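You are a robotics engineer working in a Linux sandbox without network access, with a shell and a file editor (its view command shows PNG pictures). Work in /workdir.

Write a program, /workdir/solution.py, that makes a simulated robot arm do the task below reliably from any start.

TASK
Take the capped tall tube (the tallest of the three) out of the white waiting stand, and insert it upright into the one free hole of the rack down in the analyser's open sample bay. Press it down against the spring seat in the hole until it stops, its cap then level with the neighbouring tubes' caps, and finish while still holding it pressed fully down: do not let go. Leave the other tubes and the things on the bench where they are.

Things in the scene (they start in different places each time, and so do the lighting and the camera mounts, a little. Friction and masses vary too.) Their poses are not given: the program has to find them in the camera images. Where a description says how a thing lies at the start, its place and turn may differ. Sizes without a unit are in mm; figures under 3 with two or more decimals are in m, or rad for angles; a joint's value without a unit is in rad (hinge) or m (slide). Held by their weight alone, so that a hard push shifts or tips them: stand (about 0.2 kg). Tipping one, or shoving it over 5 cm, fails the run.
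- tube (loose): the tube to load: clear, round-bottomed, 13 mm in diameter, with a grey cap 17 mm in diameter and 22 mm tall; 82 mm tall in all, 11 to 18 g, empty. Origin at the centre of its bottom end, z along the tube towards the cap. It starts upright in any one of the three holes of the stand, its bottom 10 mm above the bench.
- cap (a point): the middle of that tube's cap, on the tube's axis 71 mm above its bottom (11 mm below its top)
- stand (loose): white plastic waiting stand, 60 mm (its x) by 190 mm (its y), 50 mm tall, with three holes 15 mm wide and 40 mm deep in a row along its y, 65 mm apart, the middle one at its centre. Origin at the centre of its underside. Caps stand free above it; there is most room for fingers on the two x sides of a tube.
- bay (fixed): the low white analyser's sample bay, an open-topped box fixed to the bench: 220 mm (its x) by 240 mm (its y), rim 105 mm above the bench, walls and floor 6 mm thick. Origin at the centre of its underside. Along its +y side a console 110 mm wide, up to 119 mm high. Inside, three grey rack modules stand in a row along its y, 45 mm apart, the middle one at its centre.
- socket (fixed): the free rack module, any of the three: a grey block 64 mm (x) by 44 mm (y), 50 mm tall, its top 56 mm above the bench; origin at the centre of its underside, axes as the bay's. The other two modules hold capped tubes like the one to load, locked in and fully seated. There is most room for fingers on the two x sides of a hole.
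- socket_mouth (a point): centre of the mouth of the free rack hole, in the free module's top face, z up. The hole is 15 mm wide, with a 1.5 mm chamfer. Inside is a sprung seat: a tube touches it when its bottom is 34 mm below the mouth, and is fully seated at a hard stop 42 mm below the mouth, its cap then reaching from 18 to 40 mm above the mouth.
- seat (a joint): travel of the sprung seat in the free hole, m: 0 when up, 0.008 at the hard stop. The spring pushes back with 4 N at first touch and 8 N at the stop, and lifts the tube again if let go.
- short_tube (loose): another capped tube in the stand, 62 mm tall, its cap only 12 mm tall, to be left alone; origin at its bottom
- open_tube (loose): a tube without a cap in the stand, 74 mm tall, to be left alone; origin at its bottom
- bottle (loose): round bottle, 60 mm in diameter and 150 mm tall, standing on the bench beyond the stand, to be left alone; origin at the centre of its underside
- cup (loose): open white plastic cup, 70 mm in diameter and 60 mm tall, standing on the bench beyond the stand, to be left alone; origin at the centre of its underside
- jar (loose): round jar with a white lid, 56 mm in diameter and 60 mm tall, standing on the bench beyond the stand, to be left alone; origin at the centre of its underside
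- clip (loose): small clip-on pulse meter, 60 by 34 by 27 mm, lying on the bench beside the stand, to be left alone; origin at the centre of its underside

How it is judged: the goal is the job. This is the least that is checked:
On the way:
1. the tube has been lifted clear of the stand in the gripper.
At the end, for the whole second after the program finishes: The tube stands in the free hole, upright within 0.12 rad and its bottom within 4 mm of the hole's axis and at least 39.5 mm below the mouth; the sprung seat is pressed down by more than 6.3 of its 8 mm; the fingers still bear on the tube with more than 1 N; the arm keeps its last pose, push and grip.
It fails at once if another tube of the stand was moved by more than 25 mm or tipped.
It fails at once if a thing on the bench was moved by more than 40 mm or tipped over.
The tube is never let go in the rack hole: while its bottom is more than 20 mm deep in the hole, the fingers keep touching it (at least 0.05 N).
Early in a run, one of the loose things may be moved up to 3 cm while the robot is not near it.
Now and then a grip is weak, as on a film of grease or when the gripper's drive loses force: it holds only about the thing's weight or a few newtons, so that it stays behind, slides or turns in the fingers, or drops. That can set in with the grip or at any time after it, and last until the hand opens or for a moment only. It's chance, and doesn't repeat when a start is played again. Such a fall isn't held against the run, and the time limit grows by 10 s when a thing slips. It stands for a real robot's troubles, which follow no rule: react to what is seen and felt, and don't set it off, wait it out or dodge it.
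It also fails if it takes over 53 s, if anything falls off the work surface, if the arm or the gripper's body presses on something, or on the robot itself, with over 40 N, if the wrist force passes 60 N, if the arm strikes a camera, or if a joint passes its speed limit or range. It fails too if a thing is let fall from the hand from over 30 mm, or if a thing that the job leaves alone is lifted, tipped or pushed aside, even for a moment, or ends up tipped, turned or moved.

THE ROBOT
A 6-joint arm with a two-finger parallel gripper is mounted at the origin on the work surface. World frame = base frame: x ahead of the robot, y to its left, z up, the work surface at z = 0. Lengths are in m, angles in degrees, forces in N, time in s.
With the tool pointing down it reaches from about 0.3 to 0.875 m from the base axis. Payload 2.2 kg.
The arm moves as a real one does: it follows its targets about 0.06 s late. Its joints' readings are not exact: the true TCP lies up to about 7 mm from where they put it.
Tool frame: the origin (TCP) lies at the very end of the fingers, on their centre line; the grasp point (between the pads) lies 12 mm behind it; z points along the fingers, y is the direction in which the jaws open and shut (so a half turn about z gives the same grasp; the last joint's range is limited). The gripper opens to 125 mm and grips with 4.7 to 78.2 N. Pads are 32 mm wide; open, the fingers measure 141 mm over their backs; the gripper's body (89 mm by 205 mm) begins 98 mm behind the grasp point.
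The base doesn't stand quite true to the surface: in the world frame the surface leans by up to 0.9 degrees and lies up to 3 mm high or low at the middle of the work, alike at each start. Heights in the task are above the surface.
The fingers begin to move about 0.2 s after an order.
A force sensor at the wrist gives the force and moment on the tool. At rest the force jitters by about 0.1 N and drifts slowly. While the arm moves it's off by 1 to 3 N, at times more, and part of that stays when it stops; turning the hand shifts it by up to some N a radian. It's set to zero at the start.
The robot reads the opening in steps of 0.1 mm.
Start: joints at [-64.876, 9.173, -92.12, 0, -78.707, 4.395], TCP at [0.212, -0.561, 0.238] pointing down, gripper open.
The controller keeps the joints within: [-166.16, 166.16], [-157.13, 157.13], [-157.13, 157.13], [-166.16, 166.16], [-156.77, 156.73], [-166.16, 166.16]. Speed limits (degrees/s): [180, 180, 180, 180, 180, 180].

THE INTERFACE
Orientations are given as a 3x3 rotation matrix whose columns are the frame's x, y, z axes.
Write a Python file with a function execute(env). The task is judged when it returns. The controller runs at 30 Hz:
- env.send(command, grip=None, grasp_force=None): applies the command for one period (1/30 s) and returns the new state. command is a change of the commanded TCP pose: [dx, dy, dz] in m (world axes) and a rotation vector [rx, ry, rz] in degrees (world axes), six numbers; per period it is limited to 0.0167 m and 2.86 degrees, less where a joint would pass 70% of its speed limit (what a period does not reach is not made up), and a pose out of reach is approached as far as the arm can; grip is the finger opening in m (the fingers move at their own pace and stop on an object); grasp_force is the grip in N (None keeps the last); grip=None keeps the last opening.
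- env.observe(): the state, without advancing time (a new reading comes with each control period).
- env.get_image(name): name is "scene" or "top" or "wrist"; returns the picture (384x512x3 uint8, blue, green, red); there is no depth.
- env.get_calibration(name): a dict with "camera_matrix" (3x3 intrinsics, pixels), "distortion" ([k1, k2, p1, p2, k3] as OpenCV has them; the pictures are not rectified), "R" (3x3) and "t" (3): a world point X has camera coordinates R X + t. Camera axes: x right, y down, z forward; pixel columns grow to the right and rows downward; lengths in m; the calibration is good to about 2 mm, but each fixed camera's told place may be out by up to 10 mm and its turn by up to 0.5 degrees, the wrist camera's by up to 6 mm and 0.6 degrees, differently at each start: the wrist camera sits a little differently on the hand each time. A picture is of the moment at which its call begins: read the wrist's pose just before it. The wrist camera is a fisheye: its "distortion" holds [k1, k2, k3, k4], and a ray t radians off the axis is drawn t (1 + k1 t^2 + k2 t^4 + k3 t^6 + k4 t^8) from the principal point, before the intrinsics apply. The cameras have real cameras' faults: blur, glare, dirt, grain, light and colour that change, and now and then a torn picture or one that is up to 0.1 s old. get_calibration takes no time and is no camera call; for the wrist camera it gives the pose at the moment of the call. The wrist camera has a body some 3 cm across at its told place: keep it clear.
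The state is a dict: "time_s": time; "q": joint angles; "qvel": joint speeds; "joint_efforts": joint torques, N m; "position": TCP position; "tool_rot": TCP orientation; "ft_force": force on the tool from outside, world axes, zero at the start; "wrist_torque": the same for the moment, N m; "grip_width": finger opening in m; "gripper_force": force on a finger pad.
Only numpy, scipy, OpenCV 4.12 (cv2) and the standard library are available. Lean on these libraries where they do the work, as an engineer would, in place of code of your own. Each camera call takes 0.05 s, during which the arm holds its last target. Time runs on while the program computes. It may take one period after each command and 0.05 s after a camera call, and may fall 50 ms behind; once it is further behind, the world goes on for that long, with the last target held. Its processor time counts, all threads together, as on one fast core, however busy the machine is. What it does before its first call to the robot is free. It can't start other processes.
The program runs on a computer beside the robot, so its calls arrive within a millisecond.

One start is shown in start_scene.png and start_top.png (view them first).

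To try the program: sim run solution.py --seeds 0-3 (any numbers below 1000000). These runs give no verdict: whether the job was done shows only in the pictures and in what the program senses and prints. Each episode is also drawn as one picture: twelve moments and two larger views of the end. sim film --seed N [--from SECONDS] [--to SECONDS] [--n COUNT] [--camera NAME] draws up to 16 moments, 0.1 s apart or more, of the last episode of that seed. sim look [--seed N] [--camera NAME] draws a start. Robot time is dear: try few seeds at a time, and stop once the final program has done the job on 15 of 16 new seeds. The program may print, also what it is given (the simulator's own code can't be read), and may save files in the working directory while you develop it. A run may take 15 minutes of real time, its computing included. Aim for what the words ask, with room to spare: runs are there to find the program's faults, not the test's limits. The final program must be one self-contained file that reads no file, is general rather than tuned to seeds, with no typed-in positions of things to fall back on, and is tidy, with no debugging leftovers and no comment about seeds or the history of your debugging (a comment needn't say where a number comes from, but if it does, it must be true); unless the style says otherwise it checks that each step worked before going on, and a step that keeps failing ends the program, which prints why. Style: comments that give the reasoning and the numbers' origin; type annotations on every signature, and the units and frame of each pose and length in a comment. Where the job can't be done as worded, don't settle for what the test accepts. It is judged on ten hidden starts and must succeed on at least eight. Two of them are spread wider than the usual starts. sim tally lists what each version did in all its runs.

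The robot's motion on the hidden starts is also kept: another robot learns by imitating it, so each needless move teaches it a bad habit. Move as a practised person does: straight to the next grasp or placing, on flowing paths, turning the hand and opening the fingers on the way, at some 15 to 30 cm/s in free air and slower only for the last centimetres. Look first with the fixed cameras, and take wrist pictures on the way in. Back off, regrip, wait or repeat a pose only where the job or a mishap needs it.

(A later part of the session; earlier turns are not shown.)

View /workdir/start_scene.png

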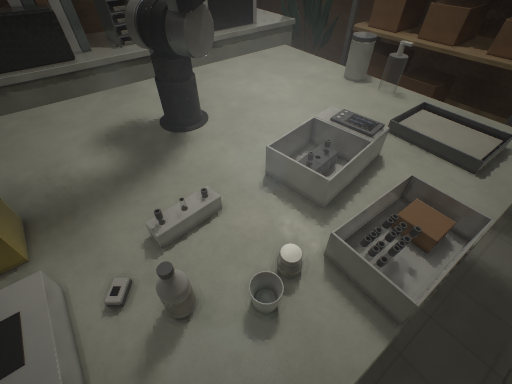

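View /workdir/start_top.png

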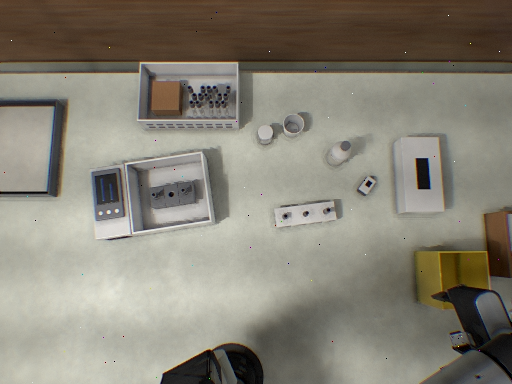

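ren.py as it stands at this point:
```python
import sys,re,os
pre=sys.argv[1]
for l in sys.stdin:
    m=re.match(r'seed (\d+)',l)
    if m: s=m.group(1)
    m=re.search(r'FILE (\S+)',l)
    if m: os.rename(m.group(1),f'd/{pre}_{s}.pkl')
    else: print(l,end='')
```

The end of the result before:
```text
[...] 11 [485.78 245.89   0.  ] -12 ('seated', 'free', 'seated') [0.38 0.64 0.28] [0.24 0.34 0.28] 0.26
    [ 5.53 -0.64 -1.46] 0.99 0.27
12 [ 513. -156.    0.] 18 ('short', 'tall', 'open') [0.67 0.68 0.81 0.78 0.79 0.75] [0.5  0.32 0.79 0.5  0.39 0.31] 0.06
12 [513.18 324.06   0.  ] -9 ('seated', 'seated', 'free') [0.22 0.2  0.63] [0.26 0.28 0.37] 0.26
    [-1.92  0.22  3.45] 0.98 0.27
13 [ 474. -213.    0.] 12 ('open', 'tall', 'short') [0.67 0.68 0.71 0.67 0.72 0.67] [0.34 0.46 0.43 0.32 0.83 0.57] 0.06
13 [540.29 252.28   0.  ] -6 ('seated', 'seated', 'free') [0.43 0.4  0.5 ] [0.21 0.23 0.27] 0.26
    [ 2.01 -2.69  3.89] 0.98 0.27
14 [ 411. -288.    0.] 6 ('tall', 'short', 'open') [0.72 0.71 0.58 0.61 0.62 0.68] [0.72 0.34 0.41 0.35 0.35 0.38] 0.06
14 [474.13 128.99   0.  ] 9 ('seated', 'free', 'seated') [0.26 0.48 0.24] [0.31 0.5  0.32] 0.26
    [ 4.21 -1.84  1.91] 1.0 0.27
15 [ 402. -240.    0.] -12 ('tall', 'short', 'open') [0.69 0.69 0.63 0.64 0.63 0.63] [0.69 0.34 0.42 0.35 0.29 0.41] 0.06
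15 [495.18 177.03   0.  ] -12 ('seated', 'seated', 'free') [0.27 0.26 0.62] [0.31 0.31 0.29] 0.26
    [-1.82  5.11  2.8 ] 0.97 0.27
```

```bash
cd /workdir; cat > p2.py <<'E'


# ---------------------------------------------------------------- motion

def ease(u: float) -> float:
    """Share of a move done at share u of its time; peak speed is 1.5 times the mean."""
    u = min(max(u, 0.0), 1.0)
    return u * u * (3 - 2 * u)


def travel_time(distance: float) -> float:
    """Seconds for a move (m) in free air, peaking at about 0.3 m/s."""
    return 0.3 + distance / 0.22


def pointing_down(yaw: float) -> Array:
    """Tool orientation (world) with the jaws opening along the x of a thing at this yaw.

    Of the two, this is the one nearer the start pose; it has the camera on the thing's -y side.
    """
    return turn(yaw) @ np.array([[0.0, -1, 0], [-1, 0, 0], [0, 0, -1]])


class Arm:
    """Plays overlapping eased moves as their sum, so that corners and corrections blend."""

    def __init__(self, env: Any) -> None:
        self.env = env
        self.state = env.observe()
        tool_y = self.state["tool_rot"][:, 1]
        # TCP poses as position (m, world) and orientation: last sent, and where all moves end.
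        self.sent = START_TARGET, pointing_down(np.arctan2(-tool_y[1], -tool_y[0]))
        self.goal, self.goal_rot = self.sent
        self.moves: list[tuple[float, float, Array]] = []  # start, duration, shift and rotation vector
        self.clock = 0.0  # s of motion played
        self.mount: View | None = None  # the wrist camera, tool frame

    @property
    def tcp(self) -> Array:
        """The TCP as read (m, world)."""
        return self.state["position"]

    def to_world(self, point: Array) -> Array:
        """A point (m) from the tool frame to the world's."""
        return self.tcp + self.state["tool_rot"] @ point

    def to_tool(self, point: Array) -> Array:
        """A point (m) from the world frame to the tool's."""
        return (point - self.tcp) @ self.state["tool_rot"]

    def move(self, goal: Array, duration: float, rot: Array | None = None, delay: float = 0.0) -> None:
        """Add a move from the present goal to a new TCP pose (m, world), starting after `delay`."""
        rot = self.goal_rot if rot is None else rot
        change = np.r_[goal - self.goal, Rotation.from_matrix(rot @ self.goal_rot.T).as_rotvec()]
        self.moves.append((self.clock + delay, duration, change))
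        self.goal, self.goal_rot = goal, rot

    def halt(self) -> None:
        self.moves = []
        self.goal, self.goal_rot = self.sent

    def time_left(self) -> float:
        return max([start + duration - self.clock for start, duration, _ in self.moves], default=0.0)

    def step(self, grip: float | None = None, force: float | None = None) -> None:
        """Play one period; grip (m) and force (N) are passed on to the fingers."""
        self.clock += PERIOD
        position, rot = self.goal, self.goal_rot
        for start, duration, change in reversed(self.moves):
            to_come = change * (1 - ease((self.clock - start) / duration))
            position, rot = position - to_come[:3], Rotation.from_rotvec(-to_come[3:]).as_matrix() @ rot
        self.moves = [m for m in self.moves if m[0] + m[1] > self.clock + 1e-6]
        spin = Rotation.from_matrix(rot @ self.sent[1].T).as_rotvec(degrees=True)
        self.state = self.env.send(np.r_[position - self.sent[0], spin], grip=grip, grasp_force=force)
        self.sent = position, rot

    def play(self, leave: float = 0.0) -> None:
        """Play the moves until `leave` seconds of them remain."""
        while self.time_left() > leave:
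            self.step()

    def calibrate(self) -> None:
        """Find how the wrist camera sits on the hand."""
        for _ in range(5):
            self.state = self.env.observe()
            view = take_view(self.env, "wrist")
            view = view._replace(rot=view.rot @ self.state["tool_rot"], shift=view.rot @ self.tcp + view.shift)
            self.mount, share = correct_mount(view, self.state["grip_width"])
            if share > 0.75:
                return
        raise StepFailed("the wrist camera does not show the fingers")

    def look(self, holding: bool) -> View:
        """A wrist picture in the world frame, with the corrected mount."""
        self.state = self.env.observe()
        rot = self.mount.rot @ self.state["tool_rot"].T
        return take_view(self.env, "wrist")._replace(
            rot=rot, shift=self.mount.shift - rot @ self.tcp,
            hidden=hand_mask(self.mount, self.state["grip_width"], holding))
E
cat > p3.py <<'E'


def execute(env):
    cv2.setNumThreads(1)
    arm=Arm(env)
    top=take_view(env,'top');stand=find_stand(top);sc=take_view(env,'scene');rack=find_rack(top)
    arm.calibrate()
    C=[stand._replace(filling=k) for k in STAND_FILLINGS];a,m=match(top,C,.012);stand=m[np.argmax(a+match(sc,C,.03)[0])]
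    a,m=match(top,[rack._replace(filling=k) for k in RACK_FILLINGS],.012);rack=m[a.argmax()]
    def see(h,F,hold,reach):
        v=arm.look(hold);a,m=match(v,[h._replace(filling=k) for k in F],reach);h,sh=refine(v,m[a.argmax()])
        print(round(arm.state['time_s'],2),a.round(2),(h.origin*1e3).round(1),round(np.degrees(h.yaw),1),round(sh,2));return h
    g=stand.mouth('tall')+UP*.075;T=travel_time(np.linalg.norm(g-arm.goal))
    arm.move(np.r_[g[:2],arm.goal[2]],T,pointing_down(stand.yaw));arm.move(g,1.5,delay=T-1.2);arm.step(.05,40)
    arm.play(.5);stand=see(stand,STAND_FILLINGS,False,.05)
    arm.move(stand.mouth('tall')+UP*.06,.6,pointing_down(stand.yaw));arm.play()
    stand=see(stand,STAND_FILLINGS,False,.02)
    arm.move(stand.mouth('tall')+UP*.06,.3,pointing_down(stand.yaw));arm.move(stand.mouth('tall')+UP*.016,.65);arm.play(.2)
    arm.step(0.);arm.play()
    for _ in range(15): arm.step()
    b=arm.to_tool(stand.mouth('tall')-UP*.04);print(b*1e3);b[1]=0
    arm.look(True)
    R=pointing_down(rack.yaw);g=rack.mouth('free')+UP*.075-R@b
    arm.move(np.r_[arm.goal[:2],g[2]],1.);arm.move(g,travel_time(np.linalg.norm(g-arm.goal)),R,delay=.65);arm.play(.1)
    rack=see(rack,RACK_FILLINGS,True,.03)
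    R=pointing_down(rack.yaw);arm.move(rack.mouth('free')+UP*.075-R@b,.4,R);arm.move(rack.mouth('free')+UP*.02-R@b,.6);arm.play()
    rack=see(rack,RACK_FILLINGS,True,.01)
    arm.move(rack.mouth('free')+UP*.02-R@b,.3)
    F=[]
    for i in range(200):
        f=arm.state['ft_force'];d=(rack.mouth('free')-arm.to_world(b))
        if d[2]<-.003: F.append(f)
        f=f-np.mean(F[-8:],0)
        v=(.04 if d[2]<.028 else .015)*np.clip(1-f[2]/(5 if d[2]<.028 else 14),-1,1)
        l=np.linalg.norm(f[:2]);lat=f[:2]/(l+1e-9)*min(max(l-1,0)*.0001,.0005)
        arm.move(arm.goal+np.r_[lat,-v*PERIOD],PERIOD);arm.step()
        if i%2==0: print(i,(d*1e3).round(1),((arm.tcp-arm.sent[0])*1e3).round(1),f.round(1),round(arm.state['grip_width']*1e3,1),round(arm.state['gripper_force'],1))
        if i>90: break
    see(rack,RACK_FILLINGS,True,.01)
    for i in range(30):
        arm.step()
        if i%6==0: print(arm.state['ft_force'].round(1))
E
cat > rec.py <<'E'

import pickle as _p, os as _o, traceback as _t
_ex=execute
class _Rec:
    def __init__(s,e): s.e=e;s.log=[];s.img=[]
    def observe(s): return s.e.observe()
    def get_calibration(s,n): return s.e.get_calibration(n)
    def get_image(s,n):
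        st=s.e.observe();c=s.e.get_calibration(n);i=s.e.get_image(n);s.img.append((n,st,c,i));return i
    def send(s,c,grip=None,grasp_force=None):
        if '_fault' in globals(): c,grip,grasp_force=_fault(s,c,grip,grasp_force)
        r=s.e.send(c,grip=grip,grasp_force=grasp_force);s.log.append((c,grip,r));return r
def execute(env):
    r=_Rec(env)
    try: _ex(r)
    finally:
        f=f'd/tmp_{_o.urandom(4).hex()}.pkl';_p.dump((r.log,r.img),open(f,'wb'));print('FILE',f)
E
cat p1.py p2.py p3.py rec.py > dev.py; sim run dev.py --seeds 2-3 | python3 ren.py r
cat > sh.py <<'E'
import sys,pickle,cv2,numpy as np
rows=[]
for s in sys.argv[1:]:
    I=[i for n,_,_,i in pickle.load(open(f'd/r_{s}.pkl','rb'))[1] if n=='wrist'][1:]
    rows+=[cv2.resize(cv2.normalize(i[160:270,222:302],None,0,255,cv2.NORM_MINMAX),None,fx=4,fy=4,interpolation=cv2.INTER_CUBIC) for i in I]
    rows+=[rows[0]*0]*(-len(rows)%6)
cv2.imwrite('m.png',np.vstack([np.hstack(rows[i:i+6]) for i in range(0,len(rows),6)]))
E
python3 sh.py 2 3
```

View /workdir/m.png

```text
seed 2: ran (13.83 s, 0.22 s of it while the program computed)
  peaks (forces smoothed over 0.04 s; joint_speed as a share of its limit): {'wrist_N': 14.99, 'joint_speed': 0.23}
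  printed:
    3.43 [0.69 0.67 0.69 0.74 0.64 0.72] [ 614.7 -129.    -6.4] 8.1 0.73
    4.08 [0.74 0.69 0.73 0.85 0.67 0.83] [ 614.9 -129.5   -6.8] 8.2 0.75
    [-0.0687643   0.25378531 56.16391217]
    7.72 [0.47 0.58 0.41] [610.3 263.6  -3.8] -10.8 0.86
    8.37 [0.32 0.4  0.33] [610.3 262.5  -3.7] -10.8 0.87
    0 [  0.6  -0.2 -20.4] [-0.6 -0.7  0.2] [0. 0. 0.] 15.8 40.0
    2 [ -0.1  -0.6 -19.3] [1.4 0.4 3.7] [-0.  -0.3  0.8] 15.8 40.0
    4 [ -2.3  -1.7 -19.4] [1.9 1.2 4.1] [0.9 0.7 1. ] 15.8 40.0
    6 [ -1.4  -1.3 -16.7] [0.7 0.8 3.5] [-0.4 -0.1 -0.4] 15.8 40.0
    8 [ -0.4  -0.7 -13.5] [0.3 0.7 3.1] [-0.1  0.1 -0.2] 15.8 40.0
    10 [ -0.2  -0.7 -10.6] [0.1 0.7 2.9] [ 0.   0.1 -0.5] 15.8 40.0
    12 [-0.1 -0.6 -7.7] [0.1 0.6 2.7] [ 0.1 -0.2  0.2] 15.8 40.0
    14 [-0.1 -0.6 -5. ] [0.1 0.6 2.6] [-0.1  0.1  0.1] 15.8 40.0
    16 [-0.  -0.6 -2.3] [0.1 0.6 2.7] [-0.3  0.1 -0.1] 15.8 40.0
    18 [-0.2 -0.6  0.2] [0.2 0.6 2.6] [-0.3  0.   0.3] 15.8 40.0
    20 [-0.1 -0.6  2.8] [0.1 0.5 2.6] [-0.   0.2  0. ] 15.8 40.0
    22 [-0.2 -0.4  5.4] [0.3 0.3 2.7] [ 0.2 -0.4 -0. ] 15.8 40.0
    24 [-0.3 -0.2  7.9] [0.3 0.2 2.8] [ 0.2  0.  -0.3] 15.8 40.0
    26 [-0.4 -0.1 10.5] [0.4 0.1 2.7] [ 0.1 -0.1  0.2] 15.8 40.0
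    28 [-0.4 -0.  13.2] [ 0.3 -0.1  2.5] [0.3 0.2 0.4] 15.8 40.0
    30 [-0.3  0.1 15.8] [ 0.3 -0.1  2.5] [-0.3  0.1  0.2] 15.8 40.0
    32 [-0.4  0.1 18.3] [ 0.4 -0.1  2.6] [-0.2  0.2  0.1] 15.8 40.0
    34 [-0.5  0.1 20.7] [ 0.5 -0.1  2.8] [0.2 0.1 0. ] 15.8 40.0
    36 [-0.5  0.1 23.3] [ 0.4 -0.1  2.7] [-0.1 -0.   0. ] 15.8 40.0
    38 [-0.4  0.1 26. ] [ 0.4 -0.1  2.6] [ 0.3 -0.1  0.1] 15.8 40.0
    40 [-0.4  0.1 28.7] [ 0.4 -0.1  1.7] [ 0.1 -0.2  0. ] 15.8 40.0
    42 [-0.2  0.2 31.2] [-0.  -0.3  0.6] [ 0.  -0.  -0.7] 15.8 40.0
    44 [ 0.2  0.4 32.6] [ 0.  -0.3  0.8] [-0.4 -0.  -0.5] 15.8 40.0
    46 [-0.3  0.2 33. ] [ 0.6 -0.   1.5] [-0.   0.   0.1] 15.8 40.0
    48 [-0.6 -0.  33.6] [ 0.7 -0.   1.9] [-0.5  0.3  2.2] 15.8 40.0
    50 [-0.8 -0.1 33.7] [0.8 0.1 2.4] [-1.3  0.1  4.6] 15.8 40.0
    52 [-0.8 -0.1 34.4] [0.9 0.1 2.1] [-1.4  0.2  4.6] 15.8 40.0
    54 [-0.8 -0.1 35.3] [0.9 0.  1.9] [-1.3  0.1  5. ] 15.8 40.0
    56 [-0.8 -0.1 36.1] [0.9 0.  1.8] [-1.1  0.2  5.4] 15.8 40.0
    58 [-0.8 -0.  36.8] [ 0.9 -0.   1.7] [-1.2  0.2  5.6] 15.8 40.0
    60 [-0.8 -0.  37.4] [ 1.  -0.   1.8] [-1.3  0.2  6. ] 15.8 40.0
    62 [-0.8 -0.  37.9] [ 1.  -0.   1.8] [-1.3  0.2  6.2] 15.8 40.0
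    64 [-0.7 -0.  38.4] [ 1.1 -0.1  1.9] [-1.3  0.3  6.5] 15.8 40.0
    66 [-0.7 -0.  38.9] [ 1.1 -0.1  1.9] [-1.3  0.2  6.7] 15.8 40.0
    68 [-0.7 -0.  39.4] [ 1.2 -0.1  2. ] [-1.4  0.4  6.9] 15.8 40.0
    70 [-0.7 -0.  39.8] [ 1.3 -0.1  2. ] [-1.3  0.4  7.1] 15.8 40.0
    72 [-0.7 -0.  40.3] [ 1.3 -0.1  2.1] [-1.3  0.1  7.5] 15.8 40.0
    74 [-0.7 -0.  40.7] [ 1.4 -0.1  2.1] [-1.6  0.1  7.7] 15.8 40.0
    76 [-0.7 -0.  41.1] [ 1.5 -0.2  2.2] [-1.4  0.2  7.9] 15.8 40.0
    78 [-0.7  0.  41.4] [ 1.6 -0.2  2.3] [-1.5  0.2  8. ] 15.8 40.0
    80 [-0.7  0.  41.8] [ 1.7 -0.2  2.4] [-1.4  0.2  8.4] 15.8 40.0
    82 [-0.8 -0.  41.9] [ 1.9 -0.2  2.7] [-1.8  0.2  9.9] 15.8 40.0
    84 [-0.8 -0.  41.9] [ 2.1 -0.2  2.9] [-2.   0.3 11.1] 15.8 40.0
    86 [-0.8 -0.  42. ] [ 2.3 -0.3  3. ] [-2.2  0.3 12.4] 15.8 40.0
    88 [-0.9  0.  42. ] [ 2.6 -0.3  3. ] [-2.3  0.3 13.5] 15.8 40.0
    90 [-0.9  0.1 42. ] [ 2.8 -0.4  2.9] [-2.2  0.4 14.7] 15.8 40.0
    11.48 [0.26 0.29 0.3 ] [610.1 262.   -3.2] -10.7 0.78
    [-2.2  0.1 14.6]
    [-2.2  0.2 14.7]
    [-2.2  0.2 14.7]
    [-2.1  0.3 14.6]
    [-2.2  0.2 14.7]
seed 3: ran (13.13 s, 0.22 s of it while the program computed)
  peaks (forces smoothed over 0.04 s; joint_speed as a share of its limit): {'wrist_N': 24.73, 'joint_speed': 0.21}
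  printed:
    2.8 [0.61 0.58 0.63 0.65 0.59 0.63] [ 559.  -255.9   -5.4] 8.7 0.78
    3.45 [0.77 0.69 0.69 0.78 0.67 0.82] [ 559.  -256.3   -5.4] 8.7 0.93
    [-0.12595065  0.27310527 56.18449327]
    7.02 [0.17 0.23 0.21] [471.4 157.1  -2. ] 3.0 0.6
    7.67 [0.27 0.3  0.31] [470.7 164.5  -2. ] 3.2 0.65
    0 [ -1.3  52.1 -20. ] [-1.  -1.8  0.2] [0. 0. 0.] 15.7 39.9
    2 [ -2.8  52.  -19.3] [  1.3 -12.4   2.9] [ 0.  -0.9  1.3] 15.7 39.9
    4 [ -3.5  49.5 -18.3] [  1.1 -21.8   1.7] [ 1.4 -7.9  2.9] 15.7 40.0
    6 [ -1.6  37.2 -15.6] [  0.1 -19.9   1.3] [ 0.9 -3.8 -1.4] 15.7 40.0
    8 [  0.5  20.8 -13.5] [ -1.  -11.6   1.9] [-1.8 -0.4  0.2] 15.7 40.0
    10 [  1.5   8.2 -11.1] [-1.4 -3.2  1.4] [-1.   4.5  0.9] 15.7 40.0
    12 [ 1.7  3.4 -9.1] [-1.  -2.4  1.1] [-1.7  3.7  3.6] 15.7 40.0
    14 [ 1.3  2.9 -8.5] [-0.7 -2.3  1.9] [-1.1  1.   2.5] 15.7 40.0
    16 [ 1.2  2.7 -8.3] [-0.3 -2.1  3.6] [-1.3 -0.2  1.3] 15.7 40.0
    18 [ 0.3  2.1 -7.5] [ 1.  -1.4  4.3] [-0.1  0.   0.4] 15.7 39.9
    20 [-1.1  1.5 -5.9] [ 2. -1.  5.] [1.1 0.7 0.7] 15.7 40.0
    22 [-2.2  1.  -3.9] [ 2.6 -0.5  5.3] [2.1 0.6 0.2] 15.6 39.9
    24 [-3.   0.7 -1.5] [ 2.9 -0.5  5.5] [3.  0.5 0. ] 15.6 40.0
    26 [-3.4  0.1  1. ] [ 3.1 -0.2  5.4] [2.6 2.2 0.3] 15.5 40.0
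    28 [-4.1 -0.1  3.5] [ 3.3 -0.1  5.7] [3.2 1.8 0. ] 15.5 40.0
    30 [-4.9 -0.6  6. ] [3.6 0.  5.5] [3.1 2.2 0.1] 15.4 40.0
    32 [-5.6 -1.   8.4] [3.7 0.1 5.6] [ 3.2  2.7 -0.2] 15.3 40.0
    34 [-6.2 -1.4 10.6] [3.9 0.2 5.8] [ 3.3  1.3 -1.3] 15.1 40.0
    36 [-7.  -1.7 13.1] [4.2 0.3 5.7] [3.8 2.  0.8] 15.0 40.0
    38 [-7.6 -2.2 15.4] [4.  0.1 4.5] [ 3.   2.5 11.5] 15.0 45.5
    40 [-7.7 -2.1 15.6] [ 4.  -0.1  1.7] [-0.3  1.6 16.6] 15.0 45.2
    42 [-7.7 -2.1 15.5] [ 3.7 -0.3  0.9] [2.8 1.6 4.5] 15.0 40.7
    44 [-7.6 -1.9 15. ] [ 3.1 -0.7  3.8] [ 4.8  0.5 -3.4] 15.0 40.0
    46 [-7.7 -1.8 15.3] [ 2.6 -0.8  4.5] [3.3 1.  5.5] 15.0 45.6
    48 [-7.7 -1.8 15.6] [ 2.7 -0.8  1.7] [-0.4 -0.1 15.9] 15.0 45.4
    50 [-7.7 -1.8 15.5] [ 2.6 -0.8  0.3] [ 1.2 -0.4  6.4] 15.0 41.0
    52 [-7.7 -1.8 15.1] [ 2.2 -0.8  3.1] [ 3.7 -0.4 -3.2] 15.0 40.0
    54 [-7.8 -1.9 15.2] [ 1.8 -0.7  5. ] [2.9 0.  1.2] 15.0 43.8
    56 [-7.8 -1.8 15.6] [ 1.9 -0.7  2.6] [-0.8 -0.6 15.9] 15.0 47.1
    58 [-7.8 -1.8 15.6] [ 1.9 -0.6  0.1] [-0.8 -1.  12.3] 15.0 43.0
    60 [-7.8 -1.8 15.3] [ 1.7 -0.6  1.6] [ 2.8 -0.5 -0.6] 15.0 40.0
    62 [-7.9 -1.8 15. ] [ 1.3 -0.4  4.1] [ 3.4 -0.8 -3.6] 15.0 40.7
    64 [-7.9 -1.9 15.4] [ 1.2 -0.4  4.2] [ 0.  -0.6  8.3] 15.0 46.8
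    66 [-7.9 -1.9 15.7] [ 1.5 -0.4  1.4] [-2.8 -0.2 19.2] 15.0 46.1
    68 [-7.9 -1.9 15.5] [ 1.6 -0.4 -0.4] [-0.2 -0.3  7.9] 15.0 41.3
    70 [-7.9 -1.8 15.1] [ 1.3 -0.5  2.6] [ 3.   0.1 -4.1] 15.0 40.0
    72 [-8.2 -1.9 15. ] [ 1.3 -0.3  4.8] [ 2.5  0.1 -2.5] 15.0 43.7
    74 [-8.3 -2.  15.5] [ 1.4 -0.3  2.9] [-1.6 -0.1 12.7] 15.0 46.9
    76 [-8.3 -2.  15.6] [ 1.7 -0.2  0.3] [-1.9 -0.2 14.6] 15.0 44.0
    78 [-8.3 -2.  15.4] [ 1.5 -0.3  0.5] [1.5 0.3 1.8] 15.0 40.0
    80 [-8.3 -1.9 14.9] [ 1.2 -0.4  3.4] [ 2.8 -0.2 -4. ] 15.0 40.0
    82 [-8.4 -2.  15.3] [ 1.2 -0.3  4.2] [1.  0.6 5. ] 15.0 44.4
    84 [-8.5 -2.  15.6] [ 1.4 -0.3  1.4] [-2.2  0.3 15.6] 15.0 46.0
    86 [-8.5 -2.  15.5] [ 1.5 -0.3 -0.7] [-0.3  0.2  8.6] 15.0 41.6
    88 [-8.4 -2.  15.1] [ 1.3 -0.4  2. ] [ 2.7  0.4 -4. ] 15.0 40.0
    90 [-8.6 -1.9 15. ] [ 1.  -0.3  4.2] [ 2.8 -0.1 -3.1] 15.0 43.8
    10.78 [0.47 0.25 0.24] [470.8 170.   -1.3] 3.3 0.92
    [-5.  -3.2 23.8]
    [-5.  -3.1 23.8]
    [-5.  -3.2 23.9]
    [-5.  -3.1 23.9]
    [-5.  -3.1 23.8]
seed 2 drawn, picture: /workdir/pics/film_22_2.png
seed 3 drawn, picture: /workdir/pics/film_22_3.png
2 run
```

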